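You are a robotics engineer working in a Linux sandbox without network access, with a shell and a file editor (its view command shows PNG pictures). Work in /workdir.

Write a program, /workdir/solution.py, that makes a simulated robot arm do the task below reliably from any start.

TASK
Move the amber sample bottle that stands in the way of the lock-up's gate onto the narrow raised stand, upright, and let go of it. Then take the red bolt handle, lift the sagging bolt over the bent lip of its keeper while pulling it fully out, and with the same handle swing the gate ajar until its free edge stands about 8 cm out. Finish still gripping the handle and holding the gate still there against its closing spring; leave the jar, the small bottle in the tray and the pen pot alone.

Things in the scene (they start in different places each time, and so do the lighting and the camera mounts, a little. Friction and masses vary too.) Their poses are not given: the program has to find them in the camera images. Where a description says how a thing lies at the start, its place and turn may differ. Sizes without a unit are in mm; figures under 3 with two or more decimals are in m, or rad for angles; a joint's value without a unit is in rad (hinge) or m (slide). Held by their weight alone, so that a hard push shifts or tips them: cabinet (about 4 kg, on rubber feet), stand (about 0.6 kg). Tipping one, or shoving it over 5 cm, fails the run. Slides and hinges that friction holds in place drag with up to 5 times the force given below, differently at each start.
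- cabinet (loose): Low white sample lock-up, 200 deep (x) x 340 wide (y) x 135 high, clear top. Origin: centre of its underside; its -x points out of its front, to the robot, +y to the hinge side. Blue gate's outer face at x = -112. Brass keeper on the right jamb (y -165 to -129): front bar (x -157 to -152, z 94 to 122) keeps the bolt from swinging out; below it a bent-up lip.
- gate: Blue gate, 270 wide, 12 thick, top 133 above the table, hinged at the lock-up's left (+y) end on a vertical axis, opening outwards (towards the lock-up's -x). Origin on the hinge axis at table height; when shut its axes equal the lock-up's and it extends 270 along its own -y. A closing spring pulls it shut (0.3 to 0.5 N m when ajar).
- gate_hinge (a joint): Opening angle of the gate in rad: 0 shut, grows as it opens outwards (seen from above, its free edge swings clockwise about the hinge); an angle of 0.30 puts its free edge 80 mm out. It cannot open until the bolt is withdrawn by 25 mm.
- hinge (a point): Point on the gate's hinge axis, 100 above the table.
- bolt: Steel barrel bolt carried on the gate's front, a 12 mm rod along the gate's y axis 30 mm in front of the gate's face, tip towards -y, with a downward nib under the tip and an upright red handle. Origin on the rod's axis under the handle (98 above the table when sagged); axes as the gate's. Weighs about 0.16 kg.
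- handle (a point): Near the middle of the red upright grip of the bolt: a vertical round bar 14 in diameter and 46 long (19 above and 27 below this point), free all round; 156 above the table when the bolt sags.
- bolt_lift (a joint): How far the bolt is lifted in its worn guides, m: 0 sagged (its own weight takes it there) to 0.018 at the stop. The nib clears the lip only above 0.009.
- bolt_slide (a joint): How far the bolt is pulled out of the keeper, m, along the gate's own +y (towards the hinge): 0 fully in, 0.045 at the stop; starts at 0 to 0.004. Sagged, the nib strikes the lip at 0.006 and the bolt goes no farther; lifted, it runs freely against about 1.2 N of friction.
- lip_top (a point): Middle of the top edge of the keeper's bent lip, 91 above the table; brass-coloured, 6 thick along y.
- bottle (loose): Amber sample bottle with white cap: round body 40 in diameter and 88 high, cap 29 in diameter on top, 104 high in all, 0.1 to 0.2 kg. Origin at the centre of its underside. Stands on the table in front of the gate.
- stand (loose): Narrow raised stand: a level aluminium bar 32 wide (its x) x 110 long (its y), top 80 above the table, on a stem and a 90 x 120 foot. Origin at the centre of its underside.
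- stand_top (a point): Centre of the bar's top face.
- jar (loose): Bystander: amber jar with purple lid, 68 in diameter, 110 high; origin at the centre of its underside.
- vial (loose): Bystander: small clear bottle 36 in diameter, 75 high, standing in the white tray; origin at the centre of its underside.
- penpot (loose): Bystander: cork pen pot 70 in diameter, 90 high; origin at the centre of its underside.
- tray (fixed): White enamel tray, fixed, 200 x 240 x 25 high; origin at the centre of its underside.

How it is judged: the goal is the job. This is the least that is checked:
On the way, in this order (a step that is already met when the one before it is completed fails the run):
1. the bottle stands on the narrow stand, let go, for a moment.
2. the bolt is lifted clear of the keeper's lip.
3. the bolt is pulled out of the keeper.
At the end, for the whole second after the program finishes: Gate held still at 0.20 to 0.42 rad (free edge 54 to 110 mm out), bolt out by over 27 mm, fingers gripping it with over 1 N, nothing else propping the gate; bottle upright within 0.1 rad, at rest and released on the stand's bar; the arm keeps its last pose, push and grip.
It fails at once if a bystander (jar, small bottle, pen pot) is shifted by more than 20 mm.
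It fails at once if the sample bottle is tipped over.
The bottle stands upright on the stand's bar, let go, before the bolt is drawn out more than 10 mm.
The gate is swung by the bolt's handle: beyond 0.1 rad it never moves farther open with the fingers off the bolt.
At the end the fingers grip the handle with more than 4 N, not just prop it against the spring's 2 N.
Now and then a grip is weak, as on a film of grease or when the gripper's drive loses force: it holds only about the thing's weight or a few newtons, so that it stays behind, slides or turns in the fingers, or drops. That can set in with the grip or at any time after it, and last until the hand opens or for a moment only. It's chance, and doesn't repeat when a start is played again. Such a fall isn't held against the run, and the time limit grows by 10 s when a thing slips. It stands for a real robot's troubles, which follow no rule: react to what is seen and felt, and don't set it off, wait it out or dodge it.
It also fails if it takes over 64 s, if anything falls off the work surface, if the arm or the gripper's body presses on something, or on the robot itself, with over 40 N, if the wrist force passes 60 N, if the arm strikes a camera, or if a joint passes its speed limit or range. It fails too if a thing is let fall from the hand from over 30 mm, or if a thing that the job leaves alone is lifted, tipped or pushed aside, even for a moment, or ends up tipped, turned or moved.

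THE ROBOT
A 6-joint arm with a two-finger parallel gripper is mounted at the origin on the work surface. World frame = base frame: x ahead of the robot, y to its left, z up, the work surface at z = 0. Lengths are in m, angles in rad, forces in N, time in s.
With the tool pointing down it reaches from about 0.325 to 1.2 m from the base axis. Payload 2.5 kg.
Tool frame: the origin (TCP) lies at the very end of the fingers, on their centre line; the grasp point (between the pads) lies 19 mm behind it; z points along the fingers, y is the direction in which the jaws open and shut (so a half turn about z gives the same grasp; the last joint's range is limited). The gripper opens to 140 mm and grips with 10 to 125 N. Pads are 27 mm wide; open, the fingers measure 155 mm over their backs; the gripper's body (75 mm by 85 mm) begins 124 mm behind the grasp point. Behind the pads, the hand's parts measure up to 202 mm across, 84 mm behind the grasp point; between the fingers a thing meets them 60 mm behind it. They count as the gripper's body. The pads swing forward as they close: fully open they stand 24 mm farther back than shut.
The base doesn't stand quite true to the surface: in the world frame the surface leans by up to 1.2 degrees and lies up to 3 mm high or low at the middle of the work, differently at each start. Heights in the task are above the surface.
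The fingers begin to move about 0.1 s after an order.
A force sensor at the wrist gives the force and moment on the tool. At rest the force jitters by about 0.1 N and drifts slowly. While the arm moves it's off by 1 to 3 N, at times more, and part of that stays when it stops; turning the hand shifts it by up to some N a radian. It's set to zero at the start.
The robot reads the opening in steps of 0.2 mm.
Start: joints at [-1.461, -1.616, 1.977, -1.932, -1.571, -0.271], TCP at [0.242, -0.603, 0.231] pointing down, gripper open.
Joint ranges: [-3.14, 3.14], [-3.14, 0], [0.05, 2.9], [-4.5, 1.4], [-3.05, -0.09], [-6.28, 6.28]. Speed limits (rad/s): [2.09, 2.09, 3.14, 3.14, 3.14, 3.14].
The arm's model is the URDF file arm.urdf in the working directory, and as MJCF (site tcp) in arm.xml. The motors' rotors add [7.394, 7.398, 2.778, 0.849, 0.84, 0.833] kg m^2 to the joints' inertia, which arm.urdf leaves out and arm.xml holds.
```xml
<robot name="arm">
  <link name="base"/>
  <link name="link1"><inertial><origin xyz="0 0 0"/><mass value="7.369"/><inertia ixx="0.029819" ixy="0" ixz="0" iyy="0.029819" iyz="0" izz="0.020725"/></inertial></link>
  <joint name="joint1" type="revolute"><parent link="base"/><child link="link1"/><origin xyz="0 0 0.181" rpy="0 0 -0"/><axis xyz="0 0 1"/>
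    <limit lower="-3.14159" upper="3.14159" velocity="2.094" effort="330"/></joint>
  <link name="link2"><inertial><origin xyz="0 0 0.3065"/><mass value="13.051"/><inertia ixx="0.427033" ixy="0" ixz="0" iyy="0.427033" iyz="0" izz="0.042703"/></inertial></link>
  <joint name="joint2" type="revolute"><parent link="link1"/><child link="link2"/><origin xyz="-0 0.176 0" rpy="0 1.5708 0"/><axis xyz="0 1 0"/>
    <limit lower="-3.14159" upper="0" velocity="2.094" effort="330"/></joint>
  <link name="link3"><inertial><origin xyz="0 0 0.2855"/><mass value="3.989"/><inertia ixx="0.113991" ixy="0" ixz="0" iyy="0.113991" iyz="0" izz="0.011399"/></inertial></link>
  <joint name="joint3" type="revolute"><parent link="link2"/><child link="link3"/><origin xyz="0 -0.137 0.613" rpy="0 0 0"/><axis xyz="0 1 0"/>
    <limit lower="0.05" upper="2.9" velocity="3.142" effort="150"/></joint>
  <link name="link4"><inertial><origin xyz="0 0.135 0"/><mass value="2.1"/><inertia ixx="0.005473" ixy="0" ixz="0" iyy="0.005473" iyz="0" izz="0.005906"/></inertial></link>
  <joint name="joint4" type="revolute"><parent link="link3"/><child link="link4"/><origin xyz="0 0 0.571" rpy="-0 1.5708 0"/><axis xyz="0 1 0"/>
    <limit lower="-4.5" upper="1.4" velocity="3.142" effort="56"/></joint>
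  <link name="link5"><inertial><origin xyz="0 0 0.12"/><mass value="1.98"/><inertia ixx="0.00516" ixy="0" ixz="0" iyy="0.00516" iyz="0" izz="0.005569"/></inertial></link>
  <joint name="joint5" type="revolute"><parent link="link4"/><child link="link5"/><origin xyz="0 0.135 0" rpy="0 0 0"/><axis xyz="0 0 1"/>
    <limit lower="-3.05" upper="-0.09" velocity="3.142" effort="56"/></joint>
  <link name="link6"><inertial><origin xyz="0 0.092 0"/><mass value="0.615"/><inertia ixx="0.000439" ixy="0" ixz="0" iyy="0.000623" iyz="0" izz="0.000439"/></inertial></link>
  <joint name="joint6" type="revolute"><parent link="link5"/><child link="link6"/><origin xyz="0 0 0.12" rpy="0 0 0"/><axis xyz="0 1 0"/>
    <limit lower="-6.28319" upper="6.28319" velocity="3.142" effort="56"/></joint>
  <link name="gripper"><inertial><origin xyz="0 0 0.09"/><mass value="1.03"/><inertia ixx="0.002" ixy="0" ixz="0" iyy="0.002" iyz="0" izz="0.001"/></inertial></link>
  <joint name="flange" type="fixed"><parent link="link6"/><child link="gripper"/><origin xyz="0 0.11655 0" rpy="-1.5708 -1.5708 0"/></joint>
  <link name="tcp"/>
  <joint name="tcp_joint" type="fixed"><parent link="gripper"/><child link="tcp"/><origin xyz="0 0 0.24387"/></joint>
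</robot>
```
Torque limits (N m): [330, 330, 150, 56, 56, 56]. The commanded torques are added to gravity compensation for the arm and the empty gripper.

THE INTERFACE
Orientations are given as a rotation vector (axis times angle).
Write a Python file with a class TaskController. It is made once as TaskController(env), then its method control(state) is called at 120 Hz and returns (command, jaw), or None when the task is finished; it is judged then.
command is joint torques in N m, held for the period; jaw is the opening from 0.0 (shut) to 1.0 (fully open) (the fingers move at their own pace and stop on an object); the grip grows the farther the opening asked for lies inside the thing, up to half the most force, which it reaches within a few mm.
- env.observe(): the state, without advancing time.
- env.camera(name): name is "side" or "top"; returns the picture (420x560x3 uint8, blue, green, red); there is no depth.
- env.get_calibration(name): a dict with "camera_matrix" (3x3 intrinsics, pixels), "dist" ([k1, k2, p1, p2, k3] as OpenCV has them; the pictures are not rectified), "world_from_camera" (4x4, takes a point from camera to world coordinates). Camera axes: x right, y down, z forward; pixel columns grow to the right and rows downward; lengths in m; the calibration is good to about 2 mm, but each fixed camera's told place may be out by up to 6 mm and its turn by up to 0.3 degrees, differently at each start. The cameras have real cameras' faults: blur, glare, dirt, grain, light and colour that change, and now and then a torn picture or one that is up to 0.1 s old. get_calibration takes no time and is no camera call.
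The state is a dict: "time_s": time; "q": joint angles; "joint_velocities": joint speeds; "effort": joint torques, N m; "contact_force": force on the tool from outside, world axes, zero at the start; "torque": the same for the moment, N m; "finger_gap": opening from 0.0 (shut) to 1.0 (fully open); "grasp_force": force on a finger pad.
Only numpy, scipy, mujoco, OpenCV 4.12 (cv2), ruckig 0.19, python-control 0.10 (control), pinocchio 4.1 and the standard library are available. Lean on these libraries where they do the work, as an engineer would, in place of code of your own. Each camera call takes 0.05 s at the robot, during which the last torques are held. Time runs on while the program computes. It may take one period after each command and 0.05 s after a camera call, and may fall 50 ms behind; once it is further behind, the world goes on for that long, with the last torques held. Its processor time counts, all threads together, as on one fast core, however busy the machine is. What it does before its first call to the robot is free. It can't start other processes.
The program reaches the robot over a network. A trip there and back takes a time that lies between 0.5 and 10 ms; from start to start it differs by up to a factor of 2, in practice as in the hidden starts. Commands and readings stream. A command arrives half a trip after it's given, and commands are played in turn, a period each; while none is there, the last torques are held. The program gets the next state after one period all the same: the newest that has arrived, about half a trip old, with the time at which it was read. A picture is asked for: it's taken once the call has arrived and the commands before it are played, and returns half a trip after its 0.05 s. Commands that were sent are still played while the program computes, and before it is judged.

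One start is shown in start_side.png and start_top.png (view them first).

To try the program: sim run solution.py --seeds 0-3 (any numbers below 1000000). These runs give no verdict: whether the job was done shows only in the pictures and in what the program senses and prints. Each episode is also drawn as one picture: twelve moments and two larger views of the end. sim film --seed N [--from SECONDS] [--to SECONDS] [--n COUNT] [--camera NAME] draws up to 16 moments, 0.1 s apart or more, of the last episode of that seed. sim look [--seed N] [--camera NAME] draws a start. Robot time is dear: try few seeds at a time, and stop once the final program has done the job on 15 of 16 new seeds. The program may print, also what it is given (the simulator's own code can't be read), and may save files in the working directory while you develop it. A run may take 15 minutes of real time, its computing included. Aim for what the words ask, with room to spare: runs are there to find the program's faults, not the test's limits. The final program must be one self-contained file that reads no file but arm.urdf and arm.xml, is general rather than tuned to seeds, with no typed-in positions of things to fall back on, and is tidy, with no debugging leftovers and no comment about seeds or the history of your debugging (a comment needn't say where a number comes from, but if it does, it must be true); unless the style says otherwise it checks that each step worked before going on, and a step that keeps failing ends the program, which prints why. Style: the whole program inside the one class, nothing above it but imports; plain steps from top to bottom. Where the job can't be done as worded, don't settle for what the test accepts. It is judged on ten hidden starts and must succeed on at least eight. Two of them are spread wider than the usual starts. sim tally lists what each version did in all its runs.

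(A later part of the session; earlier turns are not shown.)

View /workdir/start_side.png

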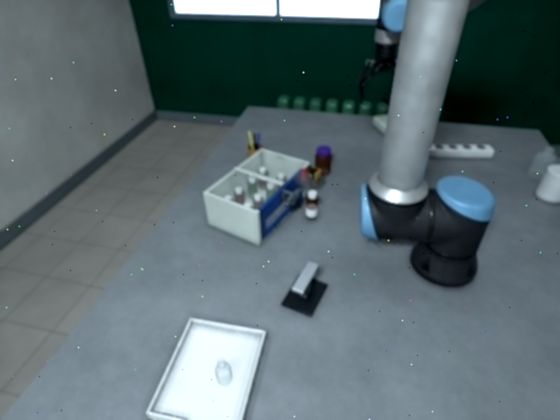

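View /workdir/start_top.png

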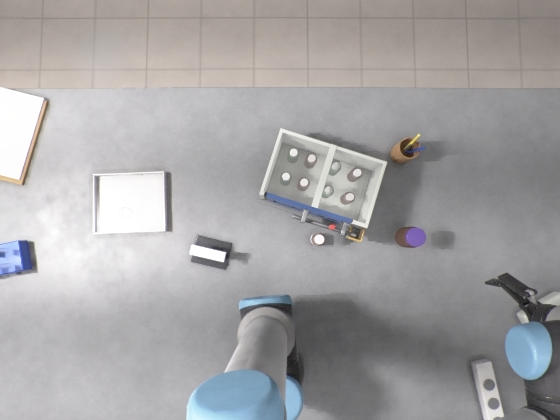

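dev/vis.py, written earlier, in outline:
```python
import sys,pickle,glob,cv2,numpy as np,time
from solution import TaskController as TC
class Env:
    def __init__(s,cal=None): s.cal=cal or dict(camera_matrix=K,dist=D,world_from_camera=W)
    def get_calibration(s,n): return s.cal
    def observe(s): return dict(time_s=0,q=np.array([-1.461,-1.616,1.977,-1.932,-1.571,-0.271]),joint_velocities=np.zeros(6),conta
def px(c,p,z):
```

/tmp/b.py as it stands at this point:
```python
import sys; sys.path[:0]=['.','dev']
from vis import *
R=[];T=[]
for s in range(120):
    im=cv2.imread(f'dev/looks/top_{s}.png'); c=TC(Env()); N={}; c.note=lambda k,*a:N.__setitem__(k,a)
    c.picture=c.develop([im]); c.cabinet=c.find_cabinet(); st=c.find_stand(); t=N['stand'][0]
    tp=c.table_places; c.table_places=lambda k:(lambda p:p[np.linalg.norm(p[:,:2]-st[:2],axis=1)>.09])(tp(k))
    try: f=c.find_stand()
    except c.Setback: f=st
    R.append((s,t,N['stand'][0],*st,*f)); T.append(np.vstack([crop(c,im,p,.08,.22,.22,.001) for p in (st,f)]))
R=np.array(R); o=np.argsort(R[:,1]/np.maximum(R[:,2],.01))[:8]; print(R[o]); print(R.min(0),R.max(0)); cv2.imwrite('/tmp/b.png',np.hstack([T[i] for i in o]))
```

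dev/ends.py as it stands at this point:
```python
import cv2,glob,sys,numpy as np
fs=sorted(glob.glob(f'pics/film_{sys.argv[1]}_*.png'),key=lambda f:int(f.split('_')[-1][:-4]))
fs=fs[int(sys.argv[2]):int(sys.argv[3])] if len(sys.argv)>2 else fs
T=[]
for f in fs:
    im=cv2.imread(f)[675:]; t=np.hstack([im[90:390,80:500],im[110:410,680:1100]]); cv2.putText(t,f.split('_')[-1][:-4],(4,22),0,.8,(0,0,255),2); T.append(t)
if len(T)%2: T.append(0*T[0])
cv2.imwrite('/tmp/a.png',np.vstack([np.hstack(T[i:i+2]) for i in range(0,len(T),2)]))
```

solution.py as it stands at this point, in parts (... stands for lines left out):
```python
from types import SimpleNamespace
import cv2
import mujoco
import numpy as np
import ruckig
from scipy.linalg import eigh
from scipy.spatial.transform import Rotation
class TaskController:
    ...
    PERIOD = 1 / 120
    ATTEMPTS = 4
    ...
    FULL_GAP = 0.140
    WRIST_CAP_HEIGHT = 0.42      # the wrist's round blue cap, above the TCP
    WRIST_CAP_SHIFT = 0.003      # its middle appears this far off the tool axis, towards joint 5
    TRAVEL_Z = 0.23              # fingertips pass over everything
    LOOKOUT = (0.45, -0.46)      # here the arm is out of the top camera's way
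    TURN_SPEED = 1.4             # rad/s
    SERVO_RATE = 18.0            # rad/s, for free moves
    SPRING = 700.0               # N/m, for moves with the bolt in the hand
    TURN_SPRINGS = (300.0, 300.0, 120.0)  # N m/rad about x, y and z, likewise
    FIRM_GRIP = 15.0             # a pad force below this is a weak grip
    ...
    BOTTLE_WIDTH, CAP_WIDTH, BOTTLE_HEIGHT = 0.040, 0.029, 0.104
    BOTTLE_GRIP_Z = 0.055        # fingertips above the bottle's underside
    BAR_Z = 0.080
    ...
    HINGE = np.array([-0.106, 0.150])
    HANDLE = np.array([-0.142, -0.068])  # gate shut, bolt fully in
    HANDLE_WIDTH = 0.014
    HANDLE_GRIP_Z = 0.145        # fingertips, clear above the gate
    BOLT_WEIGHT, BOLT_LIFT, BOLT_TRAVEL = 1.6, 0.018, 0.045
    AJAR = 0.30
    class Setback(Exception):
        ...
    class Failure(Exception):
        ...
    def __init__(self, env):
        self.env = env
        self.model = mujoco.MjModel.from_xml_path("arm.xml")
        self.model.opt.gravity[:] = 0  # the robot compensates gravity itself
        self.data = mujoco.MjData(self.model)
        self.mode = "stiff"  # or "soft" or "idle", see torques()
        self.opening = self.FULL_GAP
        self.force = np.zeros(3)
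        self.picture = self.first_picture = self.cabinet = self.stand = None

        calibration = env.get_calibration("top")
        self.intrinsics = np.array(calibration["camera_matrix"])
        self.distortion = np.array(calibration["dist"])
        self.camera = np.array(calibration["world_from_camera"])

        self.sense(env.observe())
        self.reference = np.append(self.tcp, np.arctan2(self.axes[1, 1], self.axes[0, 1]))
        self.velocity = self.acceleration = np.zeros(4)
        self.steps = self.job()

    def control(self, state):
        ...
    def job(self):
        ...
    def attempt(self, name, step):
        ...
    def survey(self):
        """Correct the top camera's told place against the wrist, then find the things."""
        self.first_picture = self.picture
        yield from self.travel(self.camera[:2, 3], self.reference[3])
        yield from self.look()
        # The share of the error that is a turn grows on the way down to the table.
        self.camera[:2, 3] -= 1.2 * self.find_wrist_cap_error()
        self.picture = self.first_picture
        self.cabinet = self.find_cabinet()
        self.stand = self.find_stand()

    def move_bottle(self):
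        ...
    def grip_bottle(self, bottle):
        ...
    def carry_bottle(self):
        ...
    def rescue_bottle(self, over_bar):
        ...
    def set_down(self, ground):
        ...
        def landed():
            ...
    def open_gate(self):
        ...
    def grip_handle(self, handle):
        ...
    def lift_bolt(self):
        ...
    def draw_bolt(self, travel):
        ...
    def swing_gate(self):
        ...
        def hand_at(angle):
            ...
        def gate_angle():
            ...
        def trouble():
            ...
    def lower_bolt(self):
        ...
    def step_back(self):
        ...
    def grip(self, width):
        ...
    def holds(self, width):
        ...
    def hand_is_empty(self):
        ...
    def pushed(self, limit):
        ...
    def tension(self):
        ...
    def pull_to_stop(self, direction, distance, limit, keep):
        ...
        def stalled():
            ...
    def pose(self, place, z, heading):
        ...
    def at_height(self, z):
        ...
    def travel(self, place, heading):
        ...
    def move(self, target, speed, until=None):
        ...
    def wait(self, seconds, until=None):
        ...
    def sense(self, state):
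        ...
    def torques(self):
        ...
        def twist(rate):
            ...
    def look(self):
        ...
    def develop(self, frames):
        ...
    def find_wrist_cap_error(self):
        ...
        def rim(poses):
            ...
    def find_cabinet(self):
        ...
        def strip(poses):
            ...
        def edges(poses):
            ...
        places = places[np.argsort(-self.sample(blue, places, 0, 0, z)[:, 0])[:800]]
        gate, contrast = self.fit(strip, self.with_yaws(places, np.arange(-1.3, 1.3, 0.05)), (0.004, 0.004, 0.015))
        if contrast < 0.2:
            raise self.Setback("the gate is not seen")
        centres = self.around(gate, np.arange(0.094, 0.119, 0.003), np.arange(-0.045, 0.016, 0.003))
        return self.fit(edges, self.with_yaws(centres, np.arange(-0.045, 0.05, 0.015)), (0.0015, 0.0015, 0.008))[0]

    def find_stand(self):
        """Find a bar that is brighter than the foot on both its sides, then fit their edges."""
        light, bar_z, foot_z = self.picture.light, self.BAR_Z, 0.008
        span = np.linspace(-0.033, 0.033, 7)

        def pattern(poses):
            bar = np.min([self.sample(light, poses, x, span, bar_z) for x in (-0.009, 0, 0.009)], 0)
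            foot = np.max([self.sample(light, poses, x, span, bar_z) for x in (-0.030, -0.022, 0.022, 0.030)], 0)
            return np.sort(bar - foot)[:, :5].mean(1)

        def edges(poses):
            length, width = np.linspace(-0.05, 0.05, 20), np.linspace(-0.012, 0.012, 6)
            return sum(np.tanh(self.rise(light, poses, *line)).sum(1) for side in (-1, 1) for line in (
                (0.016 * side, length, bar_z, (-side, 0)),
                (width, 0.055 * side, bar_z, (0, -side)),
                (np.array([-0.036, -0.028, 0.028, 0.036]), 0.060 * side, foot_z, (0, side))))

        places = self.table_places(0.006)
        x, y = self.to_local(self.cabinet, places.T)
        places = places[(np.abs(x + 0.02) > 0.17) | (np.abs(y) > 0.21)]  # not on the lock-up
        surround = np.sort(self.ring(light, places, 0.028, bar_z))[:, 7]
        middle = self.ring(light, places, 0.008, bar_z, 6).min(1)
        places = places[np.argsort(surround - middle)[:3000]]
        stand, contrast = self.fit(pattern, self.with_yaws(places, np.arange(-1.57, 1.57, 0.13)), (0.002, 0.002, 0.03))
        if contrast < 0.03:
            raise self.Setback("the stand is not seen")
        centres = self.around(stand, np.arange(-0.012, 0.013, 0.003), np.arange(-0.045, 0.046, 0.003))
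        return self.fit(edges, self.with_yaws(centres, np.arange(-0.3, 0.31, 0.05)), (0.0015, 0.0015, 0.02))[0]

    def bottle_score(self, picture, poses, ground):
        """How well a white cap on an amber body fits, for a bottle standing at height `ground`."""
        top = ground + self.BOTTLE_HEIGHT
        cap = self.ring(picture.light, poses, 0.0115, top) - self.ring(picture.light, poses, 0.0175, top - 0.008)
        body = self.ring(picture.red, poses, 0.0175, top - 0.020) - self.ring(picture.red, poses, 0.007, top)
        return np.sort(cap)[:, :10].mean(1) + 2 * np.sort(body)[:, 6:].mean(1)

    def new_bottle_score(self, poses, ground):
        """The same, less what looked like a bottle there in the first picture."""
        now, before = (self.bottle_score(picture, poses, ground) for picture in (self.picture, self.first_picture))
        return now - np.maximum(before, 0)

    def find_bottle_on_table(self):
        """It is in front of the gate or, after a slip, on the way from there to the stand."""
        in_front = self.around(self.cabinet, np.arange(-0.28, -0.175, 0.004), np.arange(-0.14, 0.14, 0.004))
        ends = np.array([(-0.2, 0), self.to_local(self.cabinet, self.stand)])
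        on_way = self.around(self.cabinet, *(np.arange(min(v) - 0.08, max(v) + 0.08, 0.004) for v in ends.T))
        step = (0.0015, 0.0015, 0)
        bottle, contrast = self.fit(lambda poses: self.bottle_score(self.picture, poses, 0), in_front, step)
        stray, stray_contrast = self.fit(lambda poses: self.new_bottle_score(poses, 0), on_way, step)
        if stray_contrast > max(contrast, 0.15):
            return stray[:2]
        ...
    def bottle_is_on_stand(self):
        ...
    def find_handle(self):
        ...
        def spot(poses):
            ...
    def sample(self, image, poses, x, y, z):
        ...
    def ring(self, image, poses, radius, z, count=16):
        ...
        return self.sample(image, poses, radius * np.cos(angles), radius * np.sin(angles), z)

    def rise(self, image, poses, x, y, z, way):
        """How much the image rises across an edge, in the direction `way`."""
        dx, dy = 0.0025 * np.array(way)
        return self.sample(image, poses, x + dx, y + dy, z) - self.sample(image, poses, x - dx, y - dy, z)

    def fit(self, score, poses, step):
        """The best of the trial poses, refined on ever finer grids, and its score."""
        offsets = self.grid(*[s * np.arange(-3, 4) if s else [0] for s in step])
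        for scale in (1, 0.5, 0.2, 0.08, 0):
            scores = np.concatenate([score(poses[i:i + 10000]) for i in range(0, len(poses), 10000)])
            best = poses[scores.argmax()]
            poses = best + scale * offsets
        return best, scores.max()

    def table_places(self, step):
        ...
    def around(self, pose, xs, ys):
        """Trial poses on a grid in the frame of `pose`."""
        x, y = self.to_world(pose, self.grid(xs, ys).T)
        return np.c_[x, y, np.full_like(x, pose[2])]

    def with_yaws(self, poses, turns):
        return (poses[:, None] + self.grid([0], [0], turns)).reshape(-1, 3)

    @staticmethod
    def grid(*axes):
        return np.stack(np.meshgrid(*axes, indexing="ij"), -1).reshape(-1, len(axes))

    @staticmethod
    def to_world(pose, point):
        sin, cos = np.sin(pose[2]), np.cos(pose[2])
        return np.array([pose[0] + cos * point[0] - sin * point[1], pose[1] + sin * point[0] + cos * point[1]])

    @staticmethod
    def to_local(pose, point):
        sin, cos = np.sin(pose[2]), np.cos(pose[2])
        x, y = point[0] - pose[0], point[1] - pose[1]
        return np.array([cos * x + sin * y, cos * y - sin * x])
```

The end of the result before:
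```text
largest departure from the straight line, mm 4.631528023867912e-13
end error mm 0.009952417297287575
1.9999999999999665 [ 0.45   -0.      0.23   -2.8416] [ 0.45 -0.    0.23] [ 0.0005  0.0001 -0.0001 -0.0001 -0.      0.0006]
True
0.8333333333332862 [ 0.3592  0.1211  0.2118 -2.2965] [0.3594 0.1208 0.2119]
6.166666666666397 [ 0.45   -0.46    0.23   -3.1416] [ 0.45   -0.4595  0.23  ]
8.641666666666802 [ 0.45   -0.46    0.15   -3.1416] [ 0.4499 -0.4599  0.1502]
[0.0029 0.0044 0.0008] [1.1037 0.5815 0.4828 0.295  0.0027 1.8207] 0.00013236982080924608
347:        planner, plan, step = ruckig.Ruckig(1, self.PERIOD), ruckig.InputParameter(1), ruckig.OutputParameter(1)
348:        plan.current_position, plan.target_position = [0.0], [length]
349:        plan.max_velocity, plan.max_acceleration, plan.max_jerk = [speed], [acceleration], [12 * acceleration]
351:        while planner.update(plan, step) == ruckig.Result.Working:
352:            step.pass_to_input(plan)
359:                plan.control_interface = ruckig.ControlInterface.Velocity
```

```bash
cd /workdir; sim run solution.py --seeds 1000-1007
```

```text
seed 1000: ran (27.1 s, 0.12 s of it while the program computed)
  peaks (forces smoothed over 0.04 s; joint_speed as a share of its limit): {'wrist_N': 10.27, 'joint_speed': 0.57}
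  printed:
    The bottle stands 0 mm from the bar's centre line.
    The gate stands at 0.30 rad; the pads press with 62 N.
    Done: the bottle is on the stand and the gate is held ajar.
seed 1001: ran (38.76 s, 0.12 s of it while the program computed)
  peaks (forces smoothed over 0.04 s; joint_speed as a share of its limit): {'wrist_N': 33.29, 'joint_speed': 0.68}
  printed:
    The bottle stands 1 mm from the bar's centre line.
    15.9 s: poor grip (0 mm, 0 N), opening again.
    17.2 s: poor grip (0 mm, 0 N), opening again.
    17.6 s, opening the gate: no firm grip.
    22.0 s: poor grip (0 mm, 0 N), opening again.
    23.2 s: poor grip (0 mm, 0 N), opening again.
    23.6 s, opening the gate: no firm grip.
    28.0 s: poor grip (0 mm, 0 N), opening again.
    29.2 s: poor grip (0 mm, 0 N), opening again.
    29.6 s, opening the gate: no firm grip.
    34.0 s: poor grip (0 mm, 0 N), opening again.
    35.2 s: poor grip (0 mm, 0 N), opening again.
    35.6 s, opening the gate: no firm grip.
    Stopped: opening the gate failed 4 times.
seed 1002: ran (26.0 s, 0.12 s of it while the program computed)
  peaks (forces smoothed over 0.04 s; joint_speed as a share of its limit): {'wrist_N': 9.03, 'joint_speed': 0.56}
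  printed:
    The bottle stands 0 mm from the bar's centre line.
    The gate stands at 0.30 rad; the pads press with 62 N.
    Done: the bottle is on the stand and the gate is held ajar.
seed 1003: ran (25.96 s, 0.12 s of it while the program computed)
  peaks (forces smoothed over 0.04 s; joint_speed as a share of its limit): {'wrist_N': 9.91, 'joint_speed': 0.59}
  printed:
    The bottle stands 1 mm from the bar's centre line.
    The gate stands at 0.30 rad; the pads press with 62 N.
    Done: the bottle is on the stand and the gate is held ajar.
seed 1004: ran (25.58 s, 0.13 s of it while the program computed)
  peaks (forces smoothed over 0.04 s; joint_speed as a share of its limit): {'wrist_N': 10.98, 'joint_speed': 0.55}
  printed:
    The bottle stands 1 mm from the bar's centre line.
    The gate stands at 0.30 rad; the pads press with 62 N.
    Done: the bottle is on the stand and the gate is held ajar.
seed 1005: ran (25.87 s, 0.12 s of it while the program computed)
  peaks (forces smoothed over 0.04 s; joint_speed as a share of its limit): {'wrist_N': 8.66, 'joint_speed': 0.52}
  printed:
    The bottle stands 1 mm from the bar's centre line.
    The gate stands at 0.30 rad; the pads press with 62 N.
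    Done: the bottle is on the stand and the gate is held ajar.
seed 1006: ran (25.13 s, 0.12 s of it while the program computed)
  peaks (forces smoothed over 0.04 s; joint_speed as a share of its limit): {'wrist_N': 10.05, 'joint_speed': 0.53}
  printed:
    The bottle stands 0 mm from the bar's centre line.
    The gate stands at 0.30 rad; the pads press with 62 N.
    Done: the bottle is on the stand and the gate is held ajar.
seed 1007: ran (25.39 s, 0.12 s of it while the program computed)
  peaks (forces smoothed over 0.04 s; joint_speed as a share of its limit): {'wrist_N': 10.41, 'joint_speed': 0.61}
  printed:
    The bottle stands 1 mm from the bar's centre line.
    The gate stands at 0.30 rad; the pads press with 62 N.
    Done: the bottle is on the stand and the gate is held ajar.
seed 1000 drawn, picture: /workdir/pics/film_19_1000.png
seed 1001 drawn, picture: /workdir/pics/film_19_1001.png
seed 1002 drawn, picture: /workdir/pics/film_19_1002.png
seed 1003 drawn, picture: /workdir/pics/film_19_1003.png
seed 1004 drawn, picture: /workdir/pics/film_19_1004.png
seed 1005 drawn, picture: /workdir/pics/film_19_1005.png
seed 1006 drawn, picture: /workdir/pics/film_19_1006.png
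seed 1007 drawn, picture: /workdir/pics/film_19_1007.png
8 run
```

View /workdir/pics/film_19_1001.png

```bash
cd /workdir; p=$(sim look --seed 1001 --camera top | awk '{print $2}'); mv $p dev/looks/top_1001.png; cat > /tmp/b.py <<'E'
import sys; sys.path[:0]=['.','dev']
from vis import *
im=cv2.imread('dev/looks/top_1001.png'); c=TC(Env()); c.first_picture=c.picture=c.develop([im]); c.cabinet=c.find_cabinet(); c.stand=c.find_stand(); b=c.find_bottle_on_table(); h=c.find_handle()
print(c.cabinet,c.stand,c.to_local(c.cabinet,b),c.to_local(c.cabinet,h))
cv2.imwrite('/tmp/b.png',cv2.resize(im,None,fx=2.5,fy=2.5,interpolation=cv2.INTER_CUBIC))
E
python /tmp/b.py
```

View /tmp/b.png

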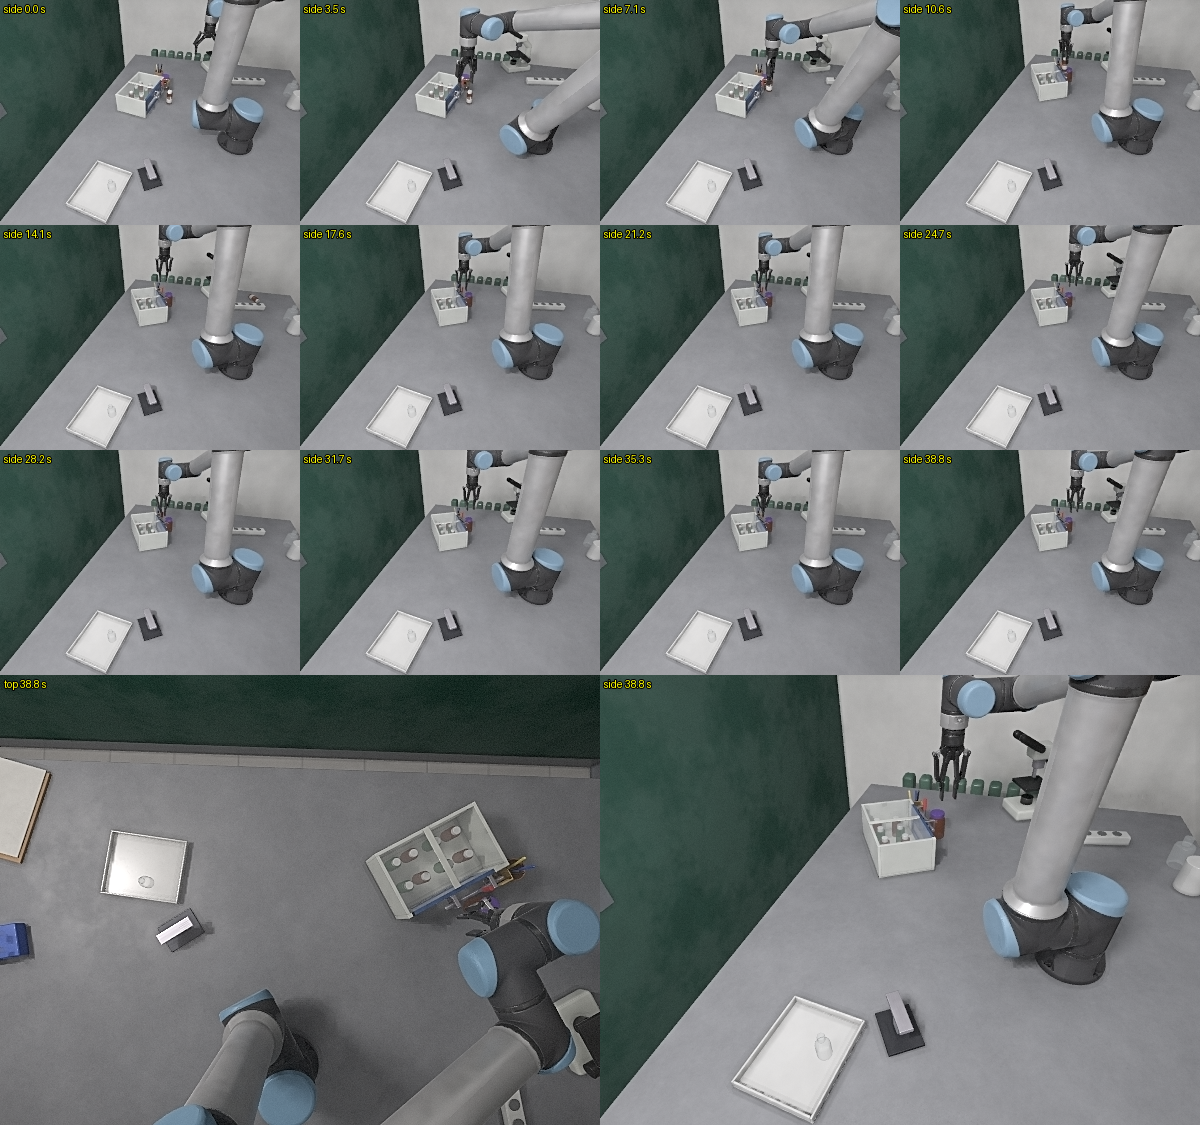

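```text
[ 0.6448 -0.2393 -0.1741] [ 0.5981 -0.5153 -1.6448] [-0.2008 -0.0498] [-0.1407 -0.0668]
```

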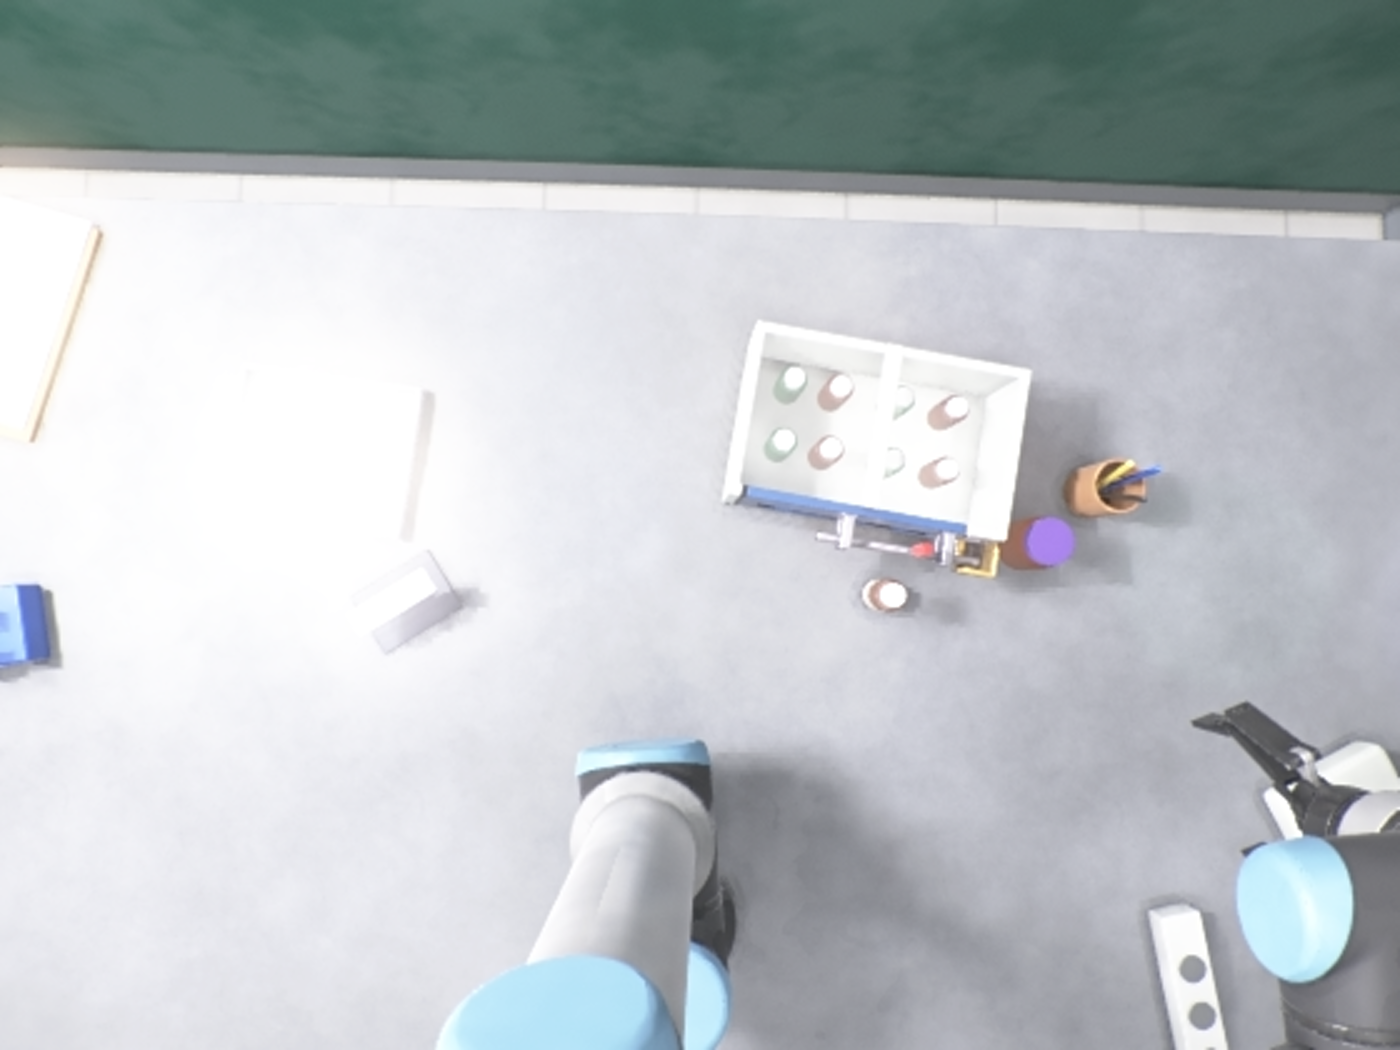

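```bash
cd /workdir; for s in $(seq 120 419); do p=$(sim look --seed $s --camera top | awk '{print $2}'); mv $p dev/looks/top_$s.png; done; ls dev/looks | wc -l
```

```bash
cd /workdir; cp solution.py dev/v1.py; cat > /tmp/edit.py <<'E'
s=open('solution.py').read()
def rep(a,b):
    global s
    assert s.count(a)==1,a
    s=s.replace(a,b)
a=s.index("    def find_stand("); b=s.index("    def bottle_score(")
s=s[:a]+'''    def find_stand(self):
        """Of the bright bars in view, take the one with the stand's outline, however faint.

        Returns its pose and how much brighter than the foot it is.
        """
        light, bar_z, foot_z = self.picture.light, self.BAR_Z, 0.008
        span, length = np.linspace(-0.033, 0.033, 7), np.linspace(-0.048, 0.048, 12)
        lines = [line for side in (-1, 1) for line in (
            (0.016 * side, length, bar_z, (-side, 0)),
            (np.linspace(-0.010, 0.010, 4), 0.055 * side, bar_z, (0, -side)),
            (0.045 * side, length[::2], foot_z, (side, 0)),
            (np.array([-0.036, -0.028, 0.028, 0.036]), 0.060 * side, foot_z, (0, side)))]

        def bright_bar(poses):
            bar = np.min([self.sample(light, poses, x, span, bar_z) for x in (-0.009, 0, 0.009)], 0)
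            foot = np.max([self.sample(light, poses, x, span, bar_z) for x in (-0.030, -0.022, 0.022, 0.030)], 0)
            return np.sort(bar - foot)[:, 1:5].mean(1)

        def outline(poses):  # the share of the outline along which the picture has an edge
            across = np.hstack([self.rise(light, poses, x, y, z, way) for x, y, z, way in lines])
            along = np.hstack([self.rise(light, poses, x, y, z, way[::-1]) for x, y, z, way in lines])
            return (across / np.sqrt(across ** 2 + 4 * along ** 2 + 0.015 ** 2)).mean(1)

        def edges(poses):
            return sum(np.tanh(self.rise(light, poses, *line)).sum(1) for line in lines)

        places = self.table_places(0.006)
        x, y = self.to_local(self.cabinet, places.T)
        places = places[(np.abs(x + 0.02) > 0.17) | (np.abs(y) > 0.21)]  # not on the lock-up
        surround = np.sort(self.ring(light, places, 0.028, bar_z))[:, 7]
        middle = self.ring(light, places, 0.008, bar_z, 6).min(1)
        bars = self.with_yaws(places[np.argsort(surround - middle)[:3000]], np.arange(-1.57, 1.57, 0.13))
        bars = bars[np.argsort(-self.rate(bright_bar, bars))]
        found = []
        for _ in range(10):
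            centres = self.around(bars[0], np.arange(-0.009, 0.010, 0.003), np.arange(-0.044, 0.045, 0.004))
            found.append(self.fit(outline, self.with_yaws(centres, np.arange(-0.24, 0.25, 0.08)), (0.001, 0.001, 0.02)))
            bars = bars[np.linalg.norm(bars[:, :2] - bars[0, :2], axis=1) > 0.04]
        stand, share = max(found, key=lambda candidate: candidate[1])
        self.dbg = found
        if share < 0.3:
            raise self.Setback("the stand is not seen")
        stand = self.fit(edges, stand[None], (0.001, 0.001, 0.015))[0]
        return stand, bright_bar(self.around(stand, [0], np.arange(-0.02, 0.021, 0.005))).max()

'''+s[b:]
rep("self.stand = self.find_stand()","self.stand, self.stand_contrast = self.find_stand()")
rep("self.cabinet = self.stand = None","self.cabinet = self.stand = self.stand_contrast = None")
rep('''            scores = np.concatenate([score(poses[i:i + 10000]) for i in range(0, len(poses), 10000)])
''','''            scores = self.rate(score, poses)
''')
rep('''    def fit(self, score''','''    @staticmethod
    def rate(score, poses):
        """Score trial poses in batches small enough for cv2.remap."""
        return np.concatenate([score(poses[i:i + 10000]) for i in range(0, len(poses), 10000)])

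    def fit(self, score''')
open('solution.py','w').write(s)
E
python /tmp/edit.py; cat > dev/standtest.py <<'E'
import sys; sys.path[:0]=['.','dev']
from vis import *
from multiprocessing import Pool
cv2.setNumThreads(1)
def one(s):
    im=cv2.imread(f'dev/looks/top_{s}.png'); c=TC(Env()); t=time.process_time()
    try:
        c.first_picture=c.picture=c.develop([im]); c.cabinet=c.find_cabinet(); c.stand,k=c.find_stand(); b=c.find_bottle_on_table(); h=c.find_handle()
    except c.Setback as e: print(s,e); return None
    t=time.process_time()-t
    sh=max(f[1] for f in c.dbg); false=max([f[1] for f in c.dbg if np.linalg.norm(f[0][:2]-c.stand[:2])>.06]+[0]); rank=[np.linalg.norm(f[0][:2]-c.stand[:2])<.01 for f in c.dbg].index(True)
    B=crop(c,im,c.stand,.08,.18,.15,.001); cv2.rectangle(B,(35,59),(145,91),(0,0,255)); cv2.putText(B,str(s),(0,15),0,.5,(0,0,255))
    return np.r_[s,sh,false,rank,k,c.stand,c.cabinet,c.to_local(c.cabinet,b),c.to_local(c.cabinet,h),c.bottle_score(c.picture,np.array([[*b,0]]),0),t],B
if __name__=='__main__':
    O=[o for o in Pool(4).map(one,list(range(420))+[1001]) if o]; R=np.array([o[0] for o in O]); np.set_printoptions(precision=3)
    print('seed share false rank contrast stand3 cab3 bottle2 handle2 bscore t'); print(R.min(0)); print(np.median(R,0)); print(R.max(0))
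    o=np.argsort(R[:,1]-R[:,2])[:30]; print(R[o[:10],:8]); 
    o=np.r_[o,np.argsort(R[:,4])[:10]]
    cv2.imwrite('/tmp/a.png',np.vstack([np.hstack([O[i][1] for i in o[j:j+10]]) for j in range(0,40,10)]))
    np.save('dev/R.npy',R)
E
python dev/standtest.py
```

View /tmp/a.png

```text
445
```

```text
seed share false rank contrast stand3 cab3 bottle2 handle2 bscore t
[ 0.     0.513  0.28   0.     0.008  0.282  0.136 -0.625  0.572 -0.251 -0.783 -0.205 -0.071 -0.15  -0.074  0.182  0.263]
[210.      0.948   0.448   0.      0.629   0.395   0.334   0.003   0.666  -0.043  -0.024  -0.194  -0.029  -0.142  -0.067   0.608   0.289]
[1001.       0.996    0.681    3.       1.016    0.556    0.492    0.618    0.771    0.185    0.717   -0.183    0.013   -0.138   -0.06     0.94     0.324]
[[ 406.       0.583    0.564    0.       0.21     0.338    0.36    -0.316]
 [ 400.       0.57     0.482    0.       0.359    0.482    0.402   -0.499]
 [1001.       0.513    0.413    3.       0.008    0.429    0.381    0.564]
 [ 242.       0.583    0.474    0.       0.365    0.367    0.415   -0.229]
 [ 366.       0.739    0.613    0.       0.519    0.484    0.367    0.221]
 [ 410.       0.565    0.437    0.       0.091    0.389    0.454    0.226]
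 [  21.       0.73     0.588    0.       0.414    0.33     0.405    0.216]
 [  70.       0.622    0.476    0.       0.252    0.438    0.39    -0.196]
 [ 105.       0.583    0.396    0.       0.126    0.377    0.389    0.203]
 [  77.       0.691    0.488    0.       0.216    0.353    0.352    0.107]]
```

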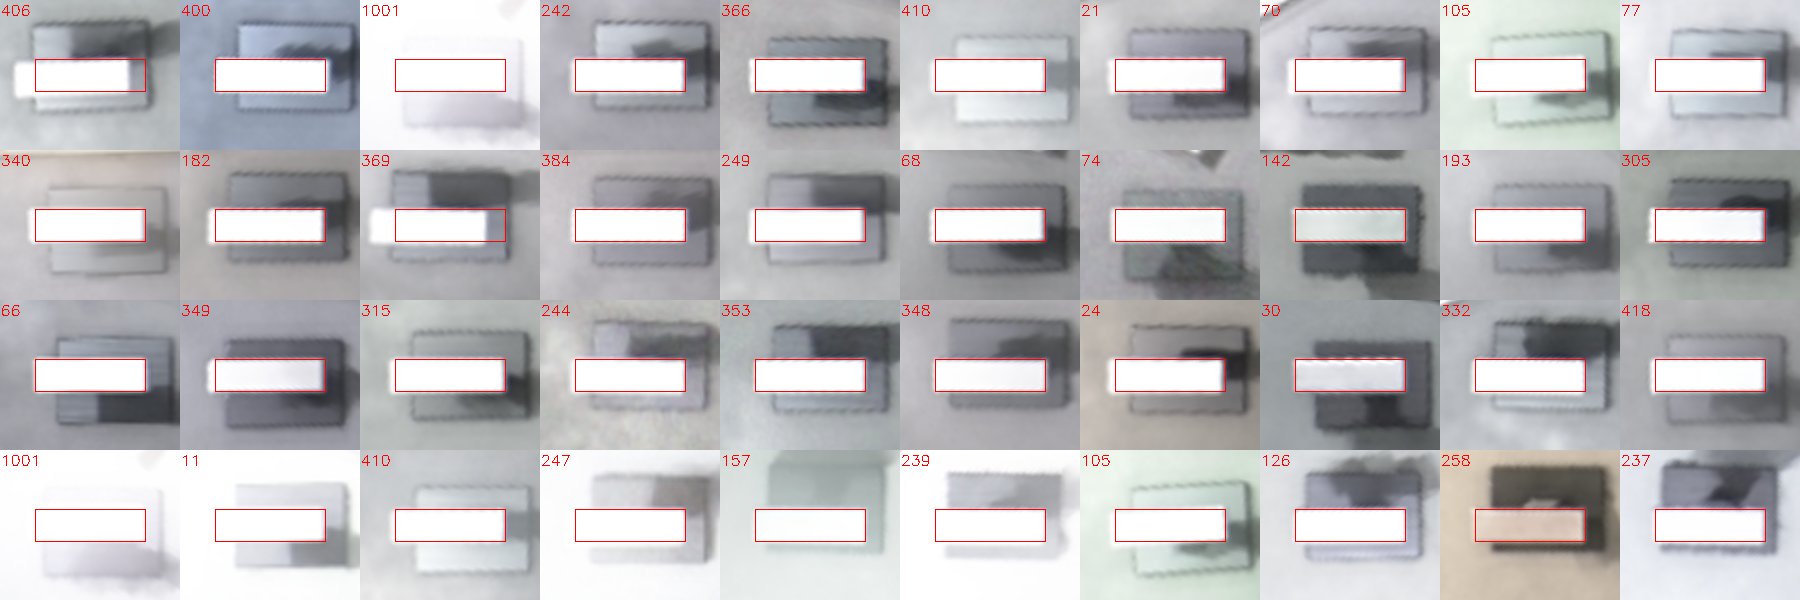

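```bash
cd /workdir; cat > /tmp/edit.py <<'E'
s=open('solution.py').read()
def rep(a,b):
    global s
    assert s.count(a)==1,a
    s=s.replace(a,b)
rep("(0.045 * side, length[::2], foot_z","(0.047 * side, length[::2], foot_z")
rep("0.060 * side, foot_z","0.062 * side, foot_z")
rep("np.linspace(-0.010, 0.010, 4), 0.055","np.linspace(-0.010, 0.010, 5), 0.055")
rep('''        stand = self.fit(edges, stand[None], (0.001, 0.001, 0.015))[0]
''','''        stand = self.fit(edges, self.around(stand, [0], np.arange(-0.03, 0.031, 0.002)), (0.001, 0.001, 0.015))[0]
''')
open('solution.py','w').write(s)
s=open('dev/standtest.py').read()
rep("    return np.r_","    F=max([f for f in c.dbg if np.linalg.norm(f[0][:2]-c.stand[:2])>.06],key=lambda f:f[1])[0]; B2=crop(c,im,F,.08,.18,.15,.001); cv2.rectangle(B2,(35,59),(145,91),(255,0,0)); B=np.vstack([B,B2])\n    return np.r_")
rep("[:30]","[:20]"); rep("range(0,40,10)","range(0,30,10)")
open('dev/standtest.py','w').write(s)
E
python /tmp/edit.py; python dev/standtest.py
```

View /tmp/a.png

```text
seed share false rank contrast stand3 cab3 bottle2 handle2 bscore t
[ 0.     0.565  0.303  0.     0.01   0.282  0.135 -0.627  0.572 -0.251 -0.783 -0.205 -0.071 -0.15  -0.074  0.182  0.264]
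[210.      0.965   0.44    0.      0.628   0.395   0.334   0.004   0.666  -0.043  -0.024  -0.194  -0.029  -0.142  -0.067   0.608   0.281]
[1001.       0.997    0.633    4.       1.019    0.556    0.494    0.621    0.771    0.185    0.717   -0.183    0.013   -0.138   -0.06     0.94     0.318]
[[1001.       0.565    0.398    4.       0.01     0.429    0.383    0.554]
 [ 406.       0.77     0.556    0.       0.232    0.341    0.376   -0.264]
 [ 410.       0.682    0.43     0.       0.087    0.387    0.455    0.234]
 [ 400.       0.733    0.447    0.       0.362    0.48     0.397   -0.509]
 [  21.       0.887    0.578    0.       0.412    0.33     0.406    0.217]
 [ 366.       0.912    0.581    0.       0.514    0.483    0.369    0.222]
 [ 305.       0.938    0.594    0.       0.668    0.511    0.401   -0.262]
 [ 391.       0.981    0.633    0.       0.801    0.446    0.247    0.484]
 [ 236.       0.972    0.622    0.       0.876    0.434    0.421   -0.192]
 [  74.       0.927    0.569    0.       0.485    0.426    0.314    0.543]]
```

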